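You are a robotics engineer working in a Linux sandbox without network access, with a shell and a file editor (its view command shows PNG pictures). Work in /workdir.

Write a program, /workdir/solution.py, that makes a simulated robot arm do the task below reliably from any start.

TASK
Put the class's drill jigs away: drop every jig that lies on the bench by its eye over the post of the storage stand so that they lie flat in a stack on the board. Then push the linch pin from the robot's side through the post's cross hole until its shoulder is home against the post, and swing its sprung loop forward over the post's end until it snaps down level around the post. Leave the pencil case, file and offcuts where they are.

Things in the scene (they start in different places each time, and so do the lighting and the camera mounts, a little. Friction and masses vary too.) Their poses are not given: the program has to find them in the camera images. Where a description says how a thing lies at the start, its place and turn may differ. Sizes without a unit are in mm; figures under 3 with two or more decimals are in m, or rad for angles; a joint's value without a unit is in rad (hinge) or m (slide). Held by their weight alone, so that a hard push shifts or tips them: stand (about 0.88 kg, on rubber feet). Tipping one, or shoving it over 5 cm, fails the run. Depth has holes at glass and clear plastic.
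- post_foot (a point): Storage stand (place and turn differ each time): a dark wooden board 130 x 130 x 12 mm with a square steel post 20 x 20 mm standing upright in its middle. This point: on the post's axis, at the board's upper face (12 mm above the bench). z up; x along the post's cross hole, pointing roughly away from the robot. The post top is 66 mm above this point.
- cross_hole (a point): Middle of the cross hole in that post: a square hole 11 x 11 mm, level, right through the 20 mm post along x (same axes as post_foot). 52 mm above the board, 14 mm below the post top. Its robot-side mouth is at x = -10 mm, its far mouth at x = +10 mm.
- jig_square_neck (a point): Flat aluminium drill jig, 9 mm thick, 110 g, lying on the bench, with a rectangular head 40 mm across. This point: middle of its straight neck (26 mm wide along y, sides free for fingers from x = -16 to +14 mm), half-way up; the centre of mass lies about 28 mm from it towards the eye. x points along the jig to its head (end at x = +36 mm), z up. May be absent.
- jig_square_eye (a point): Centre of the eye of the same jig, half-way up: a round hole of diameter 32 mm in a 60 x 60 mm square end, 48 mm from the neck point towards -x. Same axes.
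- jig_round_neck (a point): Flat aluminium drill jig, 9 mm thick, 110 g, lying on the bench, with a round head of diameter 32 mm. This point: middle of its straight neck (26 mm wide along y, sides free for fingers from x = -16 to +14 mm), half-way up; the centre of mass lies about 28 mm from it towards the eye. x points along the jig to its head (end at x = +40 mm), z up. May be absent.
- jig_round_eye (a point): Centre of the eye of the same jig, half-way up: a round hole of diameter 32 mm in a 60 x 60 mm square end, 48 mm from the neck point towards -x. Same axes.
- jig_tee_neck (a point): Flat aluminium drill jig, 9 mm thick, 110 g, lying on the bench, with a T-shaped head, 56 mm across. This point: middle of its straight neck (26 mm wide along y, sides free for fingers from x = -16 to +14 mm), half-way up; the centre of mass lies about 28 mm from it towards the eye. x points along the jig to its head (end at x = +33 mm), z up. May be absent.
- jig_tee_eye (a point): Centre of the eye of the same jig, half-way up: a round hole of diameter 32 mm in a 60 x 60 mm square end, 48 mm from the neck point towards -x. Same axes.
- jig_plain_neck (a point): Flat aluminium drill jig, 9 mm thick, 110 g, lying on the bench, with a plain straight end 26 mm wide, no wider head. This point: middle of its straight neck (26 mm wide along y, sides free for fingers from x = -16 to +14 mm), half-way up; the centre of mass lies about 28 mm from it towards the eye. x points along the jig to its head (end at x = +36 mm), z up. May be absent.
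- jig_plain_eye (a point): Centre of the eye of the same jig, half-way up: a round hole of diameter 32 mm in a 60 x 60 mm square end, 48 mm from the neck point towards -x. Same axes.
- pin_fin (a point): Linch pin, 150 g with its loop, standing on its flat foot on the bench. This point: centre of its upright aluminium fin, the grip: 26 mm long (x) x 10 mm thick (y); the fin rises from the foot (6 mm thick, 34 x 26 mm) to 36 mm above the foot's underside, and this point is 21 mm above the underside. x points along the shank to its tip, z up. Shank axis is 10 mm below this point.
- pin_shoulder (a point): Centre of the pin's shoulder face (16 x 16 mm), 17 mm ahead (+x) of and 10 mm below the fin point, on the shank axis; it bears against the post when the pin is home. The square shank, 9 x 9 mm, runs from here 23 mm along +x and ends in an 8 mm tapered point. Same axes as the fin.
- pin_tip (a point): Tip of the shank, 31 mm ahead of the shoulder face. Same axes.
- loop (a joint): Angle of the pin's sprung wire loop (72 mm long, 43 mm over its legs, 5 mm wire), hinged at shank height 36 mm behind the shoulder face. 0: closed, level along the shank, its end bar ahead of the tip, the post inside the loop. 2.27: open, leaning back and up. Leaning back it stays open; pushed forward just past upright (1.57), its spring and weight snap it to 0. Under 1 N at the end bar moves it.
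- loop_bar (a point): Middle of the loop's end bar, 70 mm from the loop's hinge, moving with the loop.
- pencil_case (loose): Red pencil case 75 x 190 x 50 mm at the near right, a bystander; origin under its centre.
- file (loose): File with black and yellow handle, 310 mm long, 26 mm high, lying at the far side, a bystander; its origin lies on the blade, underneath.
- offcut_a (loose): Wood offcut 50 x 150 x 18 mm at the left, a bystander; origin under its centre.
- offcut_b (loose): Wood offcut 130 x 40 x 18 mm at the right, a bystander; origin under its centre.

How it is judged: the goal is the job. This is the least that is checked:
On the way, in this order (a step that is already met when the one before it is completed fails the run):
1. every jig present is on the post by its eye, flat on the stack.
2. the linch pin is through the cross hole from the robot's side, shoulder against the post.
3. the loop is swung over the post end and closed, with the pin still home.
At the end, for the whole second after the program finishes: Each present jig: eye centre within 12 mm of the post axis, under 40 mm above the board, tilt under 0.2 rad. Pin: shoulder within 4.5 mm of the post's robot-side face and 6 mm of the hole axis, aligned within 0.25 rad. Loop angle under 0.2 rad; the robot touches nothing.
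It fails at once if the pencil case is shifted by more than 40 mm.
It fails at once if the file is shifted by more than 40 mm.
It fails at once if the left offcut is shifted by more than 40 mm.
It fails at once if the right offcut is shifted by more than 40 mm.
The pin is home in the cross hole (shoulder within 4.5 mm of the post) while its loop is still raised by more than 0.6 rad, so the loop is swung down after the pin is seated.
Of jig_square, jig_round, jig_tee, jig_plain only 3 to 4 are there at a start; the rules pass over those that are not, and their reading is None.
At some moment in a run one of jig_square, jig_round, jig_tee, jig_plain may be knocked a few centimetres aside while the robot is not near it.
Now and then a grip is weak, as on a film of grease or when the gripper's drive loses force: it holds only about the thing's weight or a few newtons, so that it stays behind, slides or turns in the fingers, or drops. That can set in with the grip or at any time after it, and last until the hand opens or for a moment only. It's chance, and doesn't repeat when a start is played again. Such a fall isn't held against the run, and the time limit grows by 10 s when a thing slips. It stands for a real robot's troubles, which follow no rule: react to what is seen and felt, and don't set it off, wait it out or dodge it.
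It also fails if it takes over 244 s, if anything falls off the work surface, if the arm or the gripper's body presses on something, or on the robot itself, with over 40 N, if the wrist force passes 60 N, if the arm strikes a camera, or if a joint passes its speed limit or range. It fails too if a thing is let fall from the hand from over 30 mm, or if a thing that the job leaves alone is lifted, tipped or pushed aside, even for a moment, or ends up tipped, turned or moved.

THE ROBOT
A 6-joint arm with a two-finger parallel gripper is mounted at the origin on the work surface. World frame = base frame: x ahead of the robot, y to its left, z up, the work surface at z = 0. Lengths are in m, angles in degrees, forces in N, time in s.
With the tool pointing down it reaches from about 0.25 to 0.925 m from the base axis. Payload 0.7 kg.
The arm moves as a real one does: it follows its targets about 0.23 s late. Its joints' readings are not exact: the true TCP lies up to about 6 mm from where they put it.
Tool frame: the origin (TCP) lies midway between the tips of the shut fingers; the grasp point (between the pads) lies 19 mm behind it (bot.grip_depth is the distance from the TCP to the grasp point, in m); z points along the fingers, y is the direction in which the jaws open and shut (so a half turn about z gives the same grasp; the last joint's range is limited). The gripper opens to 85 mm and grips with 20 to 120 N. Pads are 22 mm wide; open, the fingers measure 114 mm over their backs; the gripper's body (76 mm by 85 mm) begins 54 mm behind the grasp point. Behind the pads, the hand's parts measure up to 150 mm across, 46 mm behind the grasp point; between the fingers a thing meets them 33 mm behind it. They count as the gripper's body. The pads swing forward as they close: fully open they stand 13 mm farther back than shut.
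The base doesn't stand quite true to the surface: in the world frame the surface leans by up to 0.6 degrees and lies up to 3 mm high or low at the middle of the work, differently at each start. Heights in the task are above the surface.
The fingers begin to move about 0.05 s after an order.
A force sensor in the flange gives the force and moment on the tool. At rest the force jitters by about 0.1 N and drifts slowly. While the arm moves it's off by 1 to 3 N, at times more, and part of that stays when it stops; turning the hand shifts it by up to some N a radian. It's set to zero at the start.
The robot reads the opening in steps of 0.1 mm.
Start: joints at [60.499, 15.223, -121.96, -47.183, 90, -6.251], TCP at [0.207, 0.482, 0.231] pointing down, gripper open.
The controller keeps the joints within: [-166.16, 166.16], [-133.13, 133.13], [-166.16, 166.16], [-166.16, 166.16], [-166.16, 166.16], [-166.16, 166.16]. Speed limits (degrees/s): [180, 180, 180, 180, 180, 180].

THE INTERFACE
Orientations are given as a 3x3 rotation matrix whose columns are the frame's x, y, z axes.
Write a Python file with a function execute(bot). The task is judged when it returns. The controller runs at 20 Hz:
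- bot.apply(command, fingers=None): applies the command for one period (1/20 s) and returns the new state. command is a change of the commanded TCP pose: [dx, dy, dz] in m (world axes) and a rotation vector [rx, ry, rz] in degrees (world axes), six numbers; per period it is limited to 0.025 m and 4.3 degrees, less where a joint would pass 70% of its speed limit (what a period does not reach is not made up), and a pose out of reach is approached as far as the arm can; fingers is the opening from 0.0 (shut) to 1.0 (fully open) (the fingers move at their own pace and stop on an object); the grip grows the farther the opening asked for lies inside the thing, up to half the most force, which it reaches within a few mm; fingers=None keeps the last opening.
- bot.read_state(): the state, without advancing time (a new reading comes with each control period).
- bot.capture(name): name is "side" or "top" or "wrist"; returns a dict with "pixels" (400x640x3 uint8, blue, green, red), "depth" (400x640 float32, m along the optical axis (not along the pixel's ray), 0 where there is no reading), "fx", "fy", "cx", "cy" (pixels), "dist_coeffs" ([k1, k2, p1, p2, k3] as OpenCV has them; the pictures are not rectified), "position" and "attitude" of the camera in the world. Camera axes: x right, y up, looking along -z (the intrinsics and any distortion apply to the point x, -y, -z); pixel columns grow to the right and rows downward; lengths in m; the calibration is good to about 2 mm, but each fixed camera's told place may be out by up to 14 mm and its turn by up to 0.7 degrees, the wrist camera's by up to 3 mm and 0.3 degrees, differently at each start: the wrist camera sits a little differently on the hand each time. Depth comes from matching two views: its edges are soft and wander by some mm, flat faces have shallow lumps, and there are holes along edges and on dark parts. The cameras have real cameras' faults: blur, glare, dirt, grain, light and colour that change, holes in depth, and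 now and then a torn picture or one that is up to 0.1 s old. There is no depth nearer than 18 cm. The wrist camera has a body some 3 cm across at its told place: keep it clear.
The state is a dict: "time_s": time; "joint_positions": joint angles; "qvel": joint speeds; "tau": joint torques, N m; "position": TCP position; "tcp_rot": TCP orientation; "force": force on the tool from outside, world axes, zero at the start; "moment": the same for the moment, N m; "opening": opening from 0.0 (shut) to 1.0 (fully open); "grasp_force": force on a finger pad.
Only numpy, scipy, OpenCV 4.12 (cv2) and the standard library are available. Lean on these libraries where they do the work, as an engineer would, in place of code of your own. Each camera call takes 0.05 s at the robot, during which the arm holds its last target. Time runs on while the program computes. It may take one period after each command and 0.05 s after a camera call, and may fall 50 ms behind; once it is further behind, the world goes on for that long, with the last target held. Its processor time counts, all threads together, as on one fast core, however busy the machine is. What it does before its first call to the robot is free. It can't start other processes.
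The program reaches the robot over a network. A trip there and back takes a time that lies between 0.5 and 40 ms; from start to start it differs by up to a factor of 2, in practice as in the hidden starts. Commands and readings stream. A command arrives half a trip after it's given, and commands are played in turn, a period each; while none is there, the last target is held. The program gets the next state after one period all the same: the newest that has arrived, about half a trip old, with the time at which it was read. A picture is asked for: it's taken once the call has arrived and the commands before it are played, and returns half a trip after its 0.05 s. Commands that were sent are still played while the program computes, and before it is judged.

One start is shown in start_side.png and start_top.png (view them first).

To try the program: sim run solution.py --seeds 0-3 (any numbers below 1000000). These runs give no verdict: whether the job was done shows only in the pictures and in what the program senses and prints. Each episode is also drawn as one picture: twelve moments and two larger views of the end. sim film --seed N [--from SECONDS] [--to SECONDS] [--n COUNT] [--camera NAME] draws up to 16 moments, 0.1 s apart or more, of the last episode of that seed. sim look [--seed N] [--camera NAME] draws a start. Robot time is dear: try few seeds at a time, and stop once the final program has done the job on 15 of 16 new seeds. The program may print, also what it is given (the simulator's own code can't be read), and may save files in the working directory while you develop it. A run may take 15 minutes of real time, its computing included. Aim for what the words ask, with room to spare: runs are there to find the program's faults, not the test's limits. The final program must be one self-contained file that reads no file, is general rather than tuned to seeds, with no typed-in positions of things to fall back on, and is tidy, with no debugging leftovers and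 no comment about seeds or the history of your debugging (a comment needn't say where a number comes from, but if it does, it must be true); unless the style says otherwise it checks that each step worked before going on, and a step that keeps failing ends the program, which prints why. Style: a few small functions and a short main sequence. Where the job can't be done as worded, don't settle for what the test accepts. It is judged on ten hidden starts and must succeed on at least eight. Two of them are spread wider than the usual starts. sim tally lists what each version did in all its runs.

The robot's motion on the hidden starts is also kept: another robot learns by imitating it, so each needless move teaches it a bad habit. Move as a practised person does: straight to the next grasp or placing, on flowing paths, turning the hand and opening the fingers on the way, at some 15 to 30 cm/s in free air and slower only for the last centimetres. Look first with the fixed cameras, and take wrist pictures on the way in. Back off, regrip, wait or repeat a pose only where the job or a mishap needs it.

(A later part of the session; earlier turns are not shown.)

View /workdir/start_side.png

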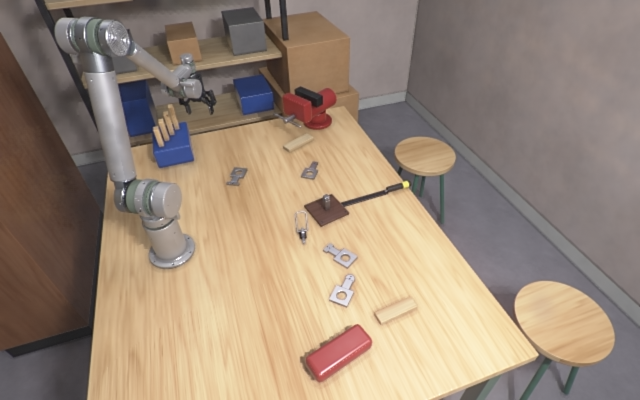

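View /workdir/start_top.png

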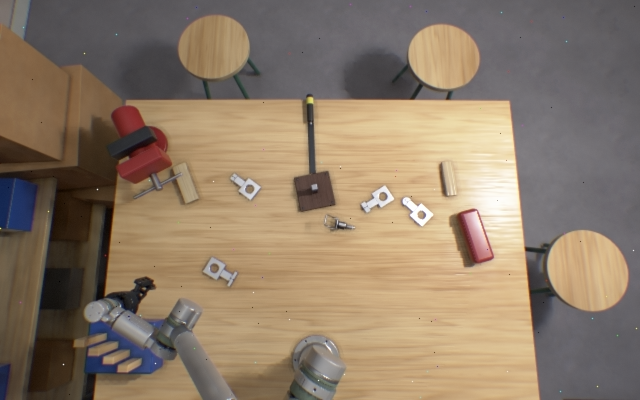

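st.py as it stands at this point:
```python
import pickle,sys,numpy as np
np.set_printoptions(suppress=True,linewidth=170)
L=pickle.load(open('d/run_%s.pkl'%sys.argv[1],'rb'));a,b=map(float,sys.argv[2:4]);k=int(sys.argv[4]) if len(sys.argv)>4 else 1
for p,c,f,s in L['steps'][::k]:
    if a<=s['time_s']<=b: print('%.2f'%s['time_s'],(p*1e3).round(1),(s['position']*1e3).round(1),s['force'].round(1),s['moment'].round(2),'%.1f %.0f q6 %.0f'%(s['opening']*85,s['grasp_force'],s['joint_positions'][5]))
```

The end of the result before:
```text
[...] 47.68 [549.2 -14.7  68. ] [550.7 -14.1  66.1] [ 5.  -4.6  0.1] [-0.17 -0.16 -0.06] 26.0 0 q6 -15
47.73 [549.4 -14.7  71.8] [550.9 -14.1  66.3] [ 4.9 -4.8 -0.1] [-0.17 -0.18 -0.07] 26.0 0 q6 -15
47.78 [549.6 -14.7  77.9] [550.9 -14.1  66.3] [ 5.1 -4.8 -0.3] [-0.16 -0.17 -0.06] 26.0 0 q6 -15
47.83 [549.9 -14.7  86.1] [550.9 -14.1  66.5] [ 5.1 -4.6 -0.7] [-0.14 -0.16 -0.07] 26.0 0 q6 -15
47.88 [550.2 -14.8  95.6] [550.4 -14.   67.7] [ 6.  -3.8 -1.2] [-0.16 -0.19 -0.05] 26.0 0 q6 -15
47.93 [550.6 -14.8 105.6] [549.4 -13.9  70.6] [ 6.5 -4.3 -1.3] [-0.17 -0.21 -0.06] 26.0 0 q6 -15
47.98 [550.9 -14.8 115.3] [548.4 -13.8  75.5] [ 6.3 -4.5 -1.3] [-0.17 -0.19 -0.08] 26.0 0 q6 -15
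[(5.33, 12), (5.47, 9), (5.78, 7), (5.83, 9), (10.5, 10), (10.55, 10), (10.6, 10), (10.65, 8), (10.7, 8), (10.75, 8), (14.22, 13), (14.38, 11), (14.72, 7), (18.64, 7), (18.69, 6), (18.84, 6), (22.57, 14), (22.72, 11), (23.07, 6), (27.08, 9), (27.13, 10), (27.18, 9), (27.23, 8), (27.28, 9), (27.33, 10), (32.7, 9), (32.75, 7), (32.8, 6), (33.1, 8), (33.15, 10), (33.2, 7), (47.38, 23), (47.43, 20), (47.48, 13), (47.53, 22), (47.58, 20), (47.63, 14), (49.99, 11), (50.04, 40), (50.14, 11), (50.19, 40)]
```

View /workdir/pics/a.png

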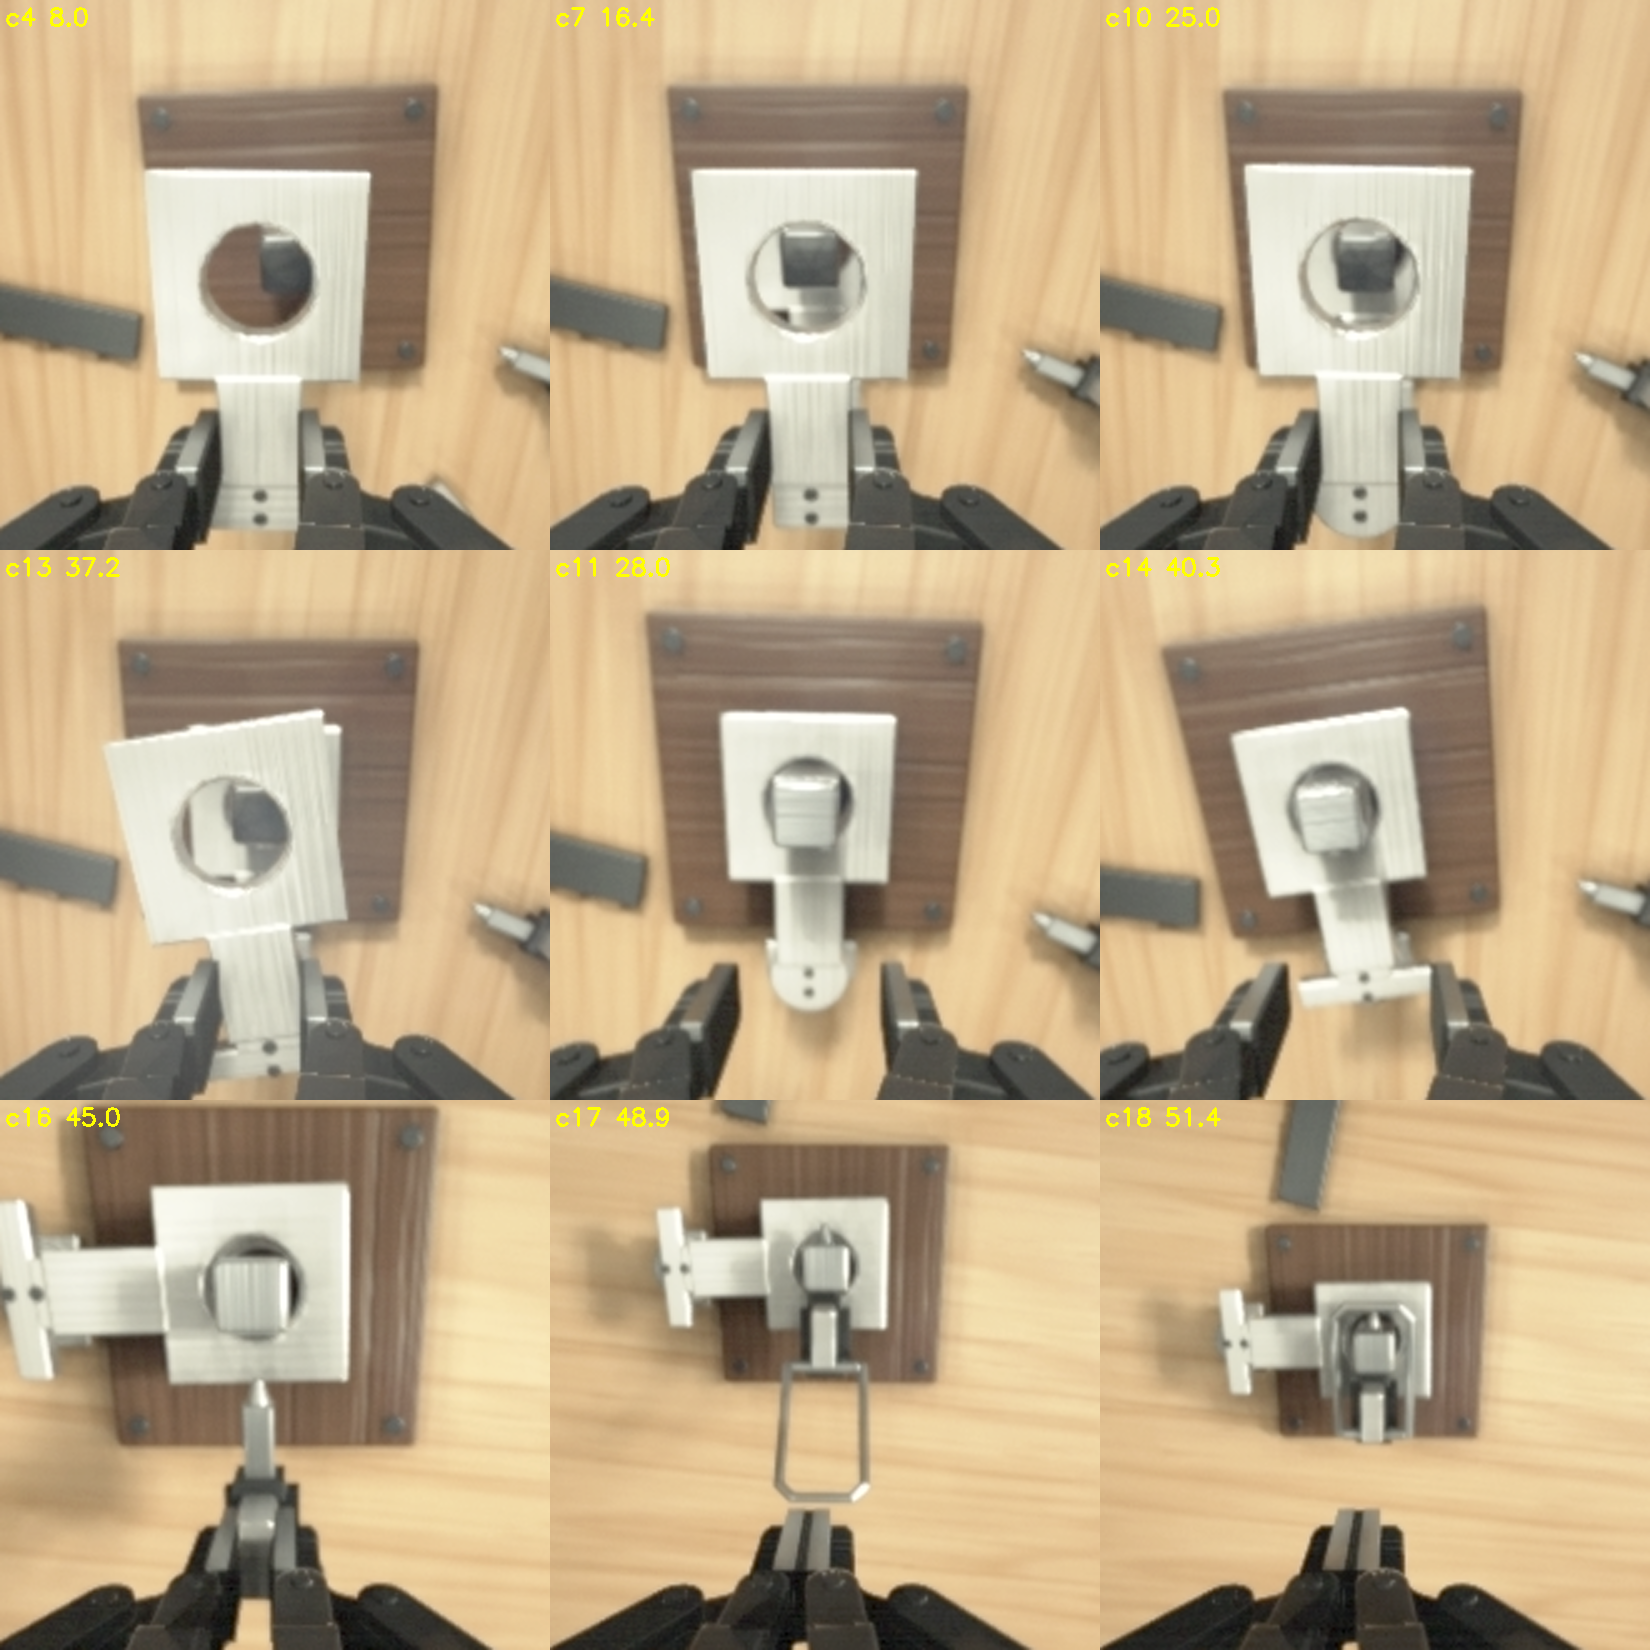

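```bash
cd /workdir; python3 st.py 0 48.8 51.4; python3 st.py 0 32.4 33.5; sim film --seed 0 --from 49.6 --to 51.1 --n 16 --camera wrist
```

View /workdir/pics/part_0_0.png

```text
48.83 [492.5 -22.4 162.7] [495.6 -20.  163.1] [ 5.2 -4.6  0.3] [-0.15 -0.17 -0.06] 0.0 0 q6 -16
48.88 [492.5 -22.4 162.7] [494.5 -20.5 163.3] [ 5.6 -4.6 -0. ] [-0.16 -0.19 -0.07] 0.0 0 q6 -16
48.99 [492.1 -22.4 162.5] [493.4 -21.4 163.1] [ 5.9 -4.5 -0.1] [-0.14 -0.19 -0.06] 0.0 0 q6 -16
49.04 [490.8 -22.6 161.7] [493.2 -21.6 163. ] [ 6.  -4.4  0.2] [-0.15 -0.2  -0.08] 0.0 0 q6 -16
49.09 [487.7 -22.9 160. ] [492.9 -21.8 162.9] [ 5.8 -4.6  0.3] [-0.15 -0.2  -0.07] 0.0 0 q6 -16
49.14 [482.9 -23.5 157.4] [492.3 -21.9 162.6] [ 5.4 -4.   0.4] [-0.16 -0.21 -0.06] 0.0 0 q6 -16
49.19 [476.5 -24.2 153.8] [490.9 -22.  161.7] [ 5.5 -4.2  0.1] [-0.14 -0.21 -0.06] 0.0 0 q6 -16
49.24 [469.3 -25.1 149.3] [489.1 -22.2 160.8] [ 6.3 -4.1  0.2] [-0.15 -0.25 -0.08] 0.0 0 q6 -16
49.29 [462.8 -25.8 144. ] [486.4 -22.7 159.6] [ 6.5 -4.5  0.7] [-0.16 -0.25 -0.07] 0.0 0 q6 -17
49.34 [458.1 -26.3 137.6] [482.5 -23.2 157.7] [ 6.1 -4.1  0.7] [-0.15 -0.22 -0.06] 0.0 0 q6 -17
49.39 [455.7 -26.5 130.2] [477.7 -23.9 155.5] [ 5.8 -4.7  0.6] [-0.15 -0.21 -0.06] 0.0 0 q6 -17
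49.44 [455.  -26.5 121.8] [472.8 -24.6 152.7] [ 5.8 -4.8  1. ] [-0.16 -0.19 -0.08] 0.0 0 q6 -17
49.49 [455.6 -26.3 113.1] [468.2 -25.2 148.4] [ 5.1 -5.   1. ] [-0.16 -0.17 -0.05] 0.0 0 q6 -17
49.54 [457.2 -26.  105.5] [464.4 -25.6 142.9] [ 5.3 -4.7  1. ] [-0.17 -0.16 -0.07] 0.0 0 q6 -17
49.59 [459.6 -25.7 100.1] [461.7 -25.9 136.4] [ 5.3 -3.6  1.1] [-0.16 -0.17 -0.07] 0.0 0 q6 -17
49.64 [462.8 -25.2  97.4] [460.1 -26.1 129.1] [ 5.1 -4.6  0.4] [-0.17 -0.15 -0.07] 0.0 0 q6 -18
49.69 [466.8 -24.8  96.8] [459.5 -26.  121.9] [ 5.  -4.9  0.8] [-0.14 -0.17 -0.07] 0.0 0 q6 -18
49.74 [471.4 -24.2  97.7] [459.8 -26.1 115.2] [ 5.1 -5.   0.3] [-0.16 -0.16 -0.06] 0.0 0 q6 -18
49.79 [476.3 -23.6  98.9] [460.6 -26.2 109.7] [ 5.3 -4.2 -0.3] [-0.14 -0.2  -0.07] 0.0 0 q6 -18
49.84 [481.1 -23.  100. ] [460.7 -26.3 105.1] [ 4.7 -4.8 -0.9] [-0.16 -0.13 -0.07] 0.0 0 q6 -17
49.89 [485.5 -22.5 100.5] [462.9 -26.5 102.3] [ 4.7 -4.6 -0.8] [-0.17 -0.13 -0.07] 0.0 0 q6 -17
49.94 [489.8 -22.  100.8] [468.  -26.6 101.8] [ 5.1 -4.4 -0.1] [-0.18 -0.17 -0.07] 0.0 0 q6 -17
49.99 [493.9 -21.5 101.3] [473.2 -26.3 102. ] [-2.1 -5.6  8.2] [-0.37  1.23 -0.04] -0.0 4 q6 -17
50.04 [497.9 -21.  102.1] [476.8 -26.4 102. ] [-21.1  -8.8  30.1] [-0.93  4.5  -0.05] -0.0 14 q6 -17
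50.09 [501.7 -20.6 102.9] [480.6 -25.7 102.5] [ 1.7 -5.2  2.6] [-0.29  0.44 -0.05] 0.0 2 q6 -17
50.14 [505.5 -20.1 103.9] [486.1 -24.7 103. ] [ 5.1 -4.4  0.4] [-0.16 -0.15 -0.06] 0.0 0 q6 -17
50.19 [509.3 -19.7 105. ] [490.9 -24.  103.4] [ 5.  -4.5  0.2] [-0.15 -0.16 -0.06] 0.0 0 q6 -16
50.24 [513.  -19.2 106. ] [495.1 -23.1 103.6] [ 5.1 -4.5  0.3] [-0.15 -0.16 -0.06] 0.0 0 q6 -16
50.29 [516.8 -18.8 107. ] [499.1 -22.2 104. ] [ 5.5 -4.7 -0.2] [-0.15 -0.16 -0.07] 0.0 0 q6 -16
50.34 [520.6 -18.3 107.9] [503.  -21.4 104.7] [ 5.4 -4.6  0.1] [-0.17 -0.17 -0.05] 0.0 0 q6 -16
50.39 [524.5 -17.8 108.9] [506.9 -20.6 105.4] [ 5.2 -4.6 -0.5] [-0.17 -0.16 -0.05] 0.0 0 q6 -16
50.44 [528.3 -17.4 109.8] [510.8 -19.9 106.2] [ 5.3 -4.6 -0.2] [-0.17 -0.17 -0.06] 0.0 0 q6 -16
50.49 [531.9 -17.  111.1] [514.7 -19.3 107.1] [ 4.7 -4.6 -0.5] [-0.17 -0.17 -0.05] 0.0 0 q6 -16
50.54 [535.  -16.6 113.5] [518.5 -18.7 108. ] [ 4.7 -4.8 -0.7] [-0.17 -0.16 -0.06] 0.0 0 q6 -16
50.59 [537.2 -16.4 117.5] [522.3 -18.1 108.9] [ 5.  -4.6 -0.1] [-0.16 -0.16 -0.05] 0.0 0 q6 -15
50.64 [538.5 -16.3 123.4] [525.9 -17.6 110.1] [ 4.9 -4.5 -0.7] [-0.17 -0.19 -0.06] 0.0 0 q6 -15
50.69 [538.9 -16.3 131. ] [529.2 -17.1 111.2] [ 5.7 -4.4 -0.2] [-0.16 -0.21 -0.07] 0.0 0 q6 -15
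50.74 [538.8 -16.5 139.6] [531.5 -16.7 112.1] [ 5.7 -4.3 -0.6] [-0.16 -0.19 -0.07] 0.0 0 q6 -15
50.79 [538.4 -16.6 148.6] [533.2 -16.3 114.6] [ 5.1 -4.9 -1. ] [-0.17 -0.2  -0.06] 0.0 0 q6 -15
50.84 [538.2 -16.7 157.4] [534.7 -16.2 119. ] [ 4.8 -4.1 -1. ] [-0.15 -0.2  -0.05] 0.0 0 q6 -15
50.89 [538.2 -16.8 165.3] [535.8 -16.1 125.2] [ 4.9 -4.2 -1.2] [-0.15 -0.22 -0.06] 0.0 0 q6 -15
50.94 [538.3 -16.9 171.8] [536.6 -16.2 132.4] [ 5.3 -4.5 -0.9] [-0.16 -0.21 -0.05] 0.0 0 q6 -15
50.99 [538.3 -16.9 176.5] [537.3 -16.2 140.3] [ 5.8 -4.  -0.8] [-0.16 -0.2  -0.06] 0.0 0 q6 -15
51.04 [538.4 -17.  179. ] [537.7 -16.3 148.2] [ 5.5 -4.7 -0.5] [-0.16 -0.19 -0.06] 0.0 0 q6 -15
51.09 [538.4 -17.  179.7] [538.1 -16.4 155.7] [ 5.2 -4.7 -0.9] [-0.16 -0.2  -0.07] 0.0 0 q6 -15
51.14 [538.4 -17.  179.1] [538.5 -16.4 162.2] [ 4.8 -4.4  0. ] [-0.18 -0.19 -0.06] 0.0 0 q6 -15
51.19 [538.4 -17.  178.1] [538.7 -16.4 167.3] [ 5.9 -4.6  0.2] [-0.15 -0.21 -0.07] 0.0 0 q6 -15
51.24 [538.4 -17.  177.4] [538.7 -16.4 171. ] [ 5.4 -4.2  0.5] [-0.16 -0.2  -0.07] 0.0 0 q6 -15
51.29 [538.4 -17.  177.1] [538.7 -16.4 173.5] [ 5.4 -4.1  0.3] [-0.16 -0.19 -0.06] 0.0 0 q6 -15
51.34 [538.4 -17.  177.1] [538.5 -16.4 174.9] [ 5.8 -4.4 -0.3] [-0.16 -0.21 -0.06] 0.0 0 q6 -15
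32.40 [ 556.9 -381.3   -0.9] [ 556.7 -380.8    1.9] [-6.9 -1.7 -0. ] [-0.06  0.23  0.  ] 44.0 0 q6 -164
32.45 [ 556.9 -381.3   -0.6] [ 556.6 -380.7    0.7] [-7.  -2.1 -0.4] [-0.07  0.24  0.  ] 44.0 0 q6 -164
32.50 [ 556.9 -381.3   -0.6] [ 556.6 -380.6    0.1] [-7.2 -1.8 -0. ] [-0.07  0.23 -0.  ] 44.0 0 q6 -164
32.55 [ 556.9 -381.3   -0.6] [ 556.6 -380.6   -0.2] [-7.1 -2.4 -0.1] [-0.08  0.24 -0.  ] 44.0 0 q6 -164
32.60 [ 556.9 -381.3   -0.6] [ 556.6 -380.7   -0.2] [-7.2 -2.4  0.1] [-0.09  0.24 -0.01] 39.3 0 q6 -164
32.65 [ 556.9 -381.3   -0.6] [ 556.7 -380.7   -0.2] [-6.2 -2.3  0.5] [-0.03  0.14  0.01] 32.0 0 q6 -164
32.70 [ 556.9 -381.3   -0.6] [ 556.9 -381.1    0.2] [-7.7 -2.4  8.7] [-0.11  0.44  0.03] 25.2 45 q6 -164
32.75 [ 556.9 -381.3   -0.6] [ 557.1 -381.2    0.4] [-7.4 -1.1  6.8] [ 0.11  0.37 -0.07] 24.4 54 q6 -164
32.80 [ 556.9 -381.3   -0.6] [ 557.1 -381.2    0.4] [-7.5 -1.1  6.6] [ 0.1   0.39 -0.07] 24.4 54 q6 -164
32.85 [ 556.9 -381.3   -0.1] [ 557.1 -381.2    0.4] [-7.9 -1.2  6.9] [ 0.12  0.38 -0.07] 24.4 54 q6 -164
32.90 [ 556.9 -381.3    1.6] [ 557.1 -381.2    0.4] [-7.7 -0.9  6.9] [ 0.1   0.37 -0.07] 24.4 54 q6 -164
32.95 [ 556.9 -381.3    5.4] [ 557.1 -381.2    0.4] [-7.4 -1.   6.7] [ 0.08  0.38 -0.06] 24.4 54 q6 -164
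33.00 [ 556.9 -381.3   11.5] [ 557.1 -381.2    0.4] [-7.6 -1.1  7. ] [ 0.11  0.4  -0.06] 24.4 54 q6 -164
33.05 [ 556.9 -381.3   19.6] [ 557.1 -381.2    0.4] [-6.8 -1.5  5.3] [-0.    0.25 -0.05] 24.4 54 q6 -164
33.10 [ 556.9 -381.3   29. ] [ 556.5 -380.7    0.6] [-7.1 -1.6 -0.9] [-0.07  0.23  0.  ] 24.4 54 q6 -164
33.15 [ 556.9 -381.3   38.8] [ 556.  -380.3    2.7] [-6.5 -1.7 -2.6] [-0.08  0.22 -0.  ] 24.4 54 q6 -164
33.20 [ 556.9 -381.3   48.4] [ 556.2 -380.4    7.9] [-6.8 -2.  -2.1] [-0.08  0.23  0.01] 24.4 54 q6 -164
33.25 [ 556.9 -381.3   57.5] [ 556.5 -380.7   15.4] [-6.  -1.7 -1.9] [-0.09  0.19 -0.02] 24.4 54 q6 -164
33.30 [ 556.9 -381.3   66.3] [ 556.9 -381.    24.2] [-6.4 -1.6 -1.2] [-0.09  0.2  -0.01] 24.4 54 q6 -164
33.35 [ 556.9 -381.3   75.1] [ 557.3 -381.3   33.6] [-5.9 -2.8 -0.9] [-0.08  0.18 -0.  ] 24.4 54 q6 -164
33.40 [ 556.9 -381.3   83.9] [ 557.4 -381.4   42.7] [-7.  -2.1 -1.1] [-0.1   0.19 -0.02] 24.4 54 q6 -164
33.45 [ 556.9 -380.9   92.2] [ 557.2 -381.3   51.5] [-7.2 -1.4 -1.3] [-0.09  0.2  -0.  ] 24.4 54 q6 -164
33.50 [ 557.  -379.4   99.3] [ 556.8 -380.9   59.9] [-7.  -1.3 -1. ] [-0.07  0.23 -0.01] 24.4 54 q6 -164
picture: /workdir/pics/part_1_0.png
```

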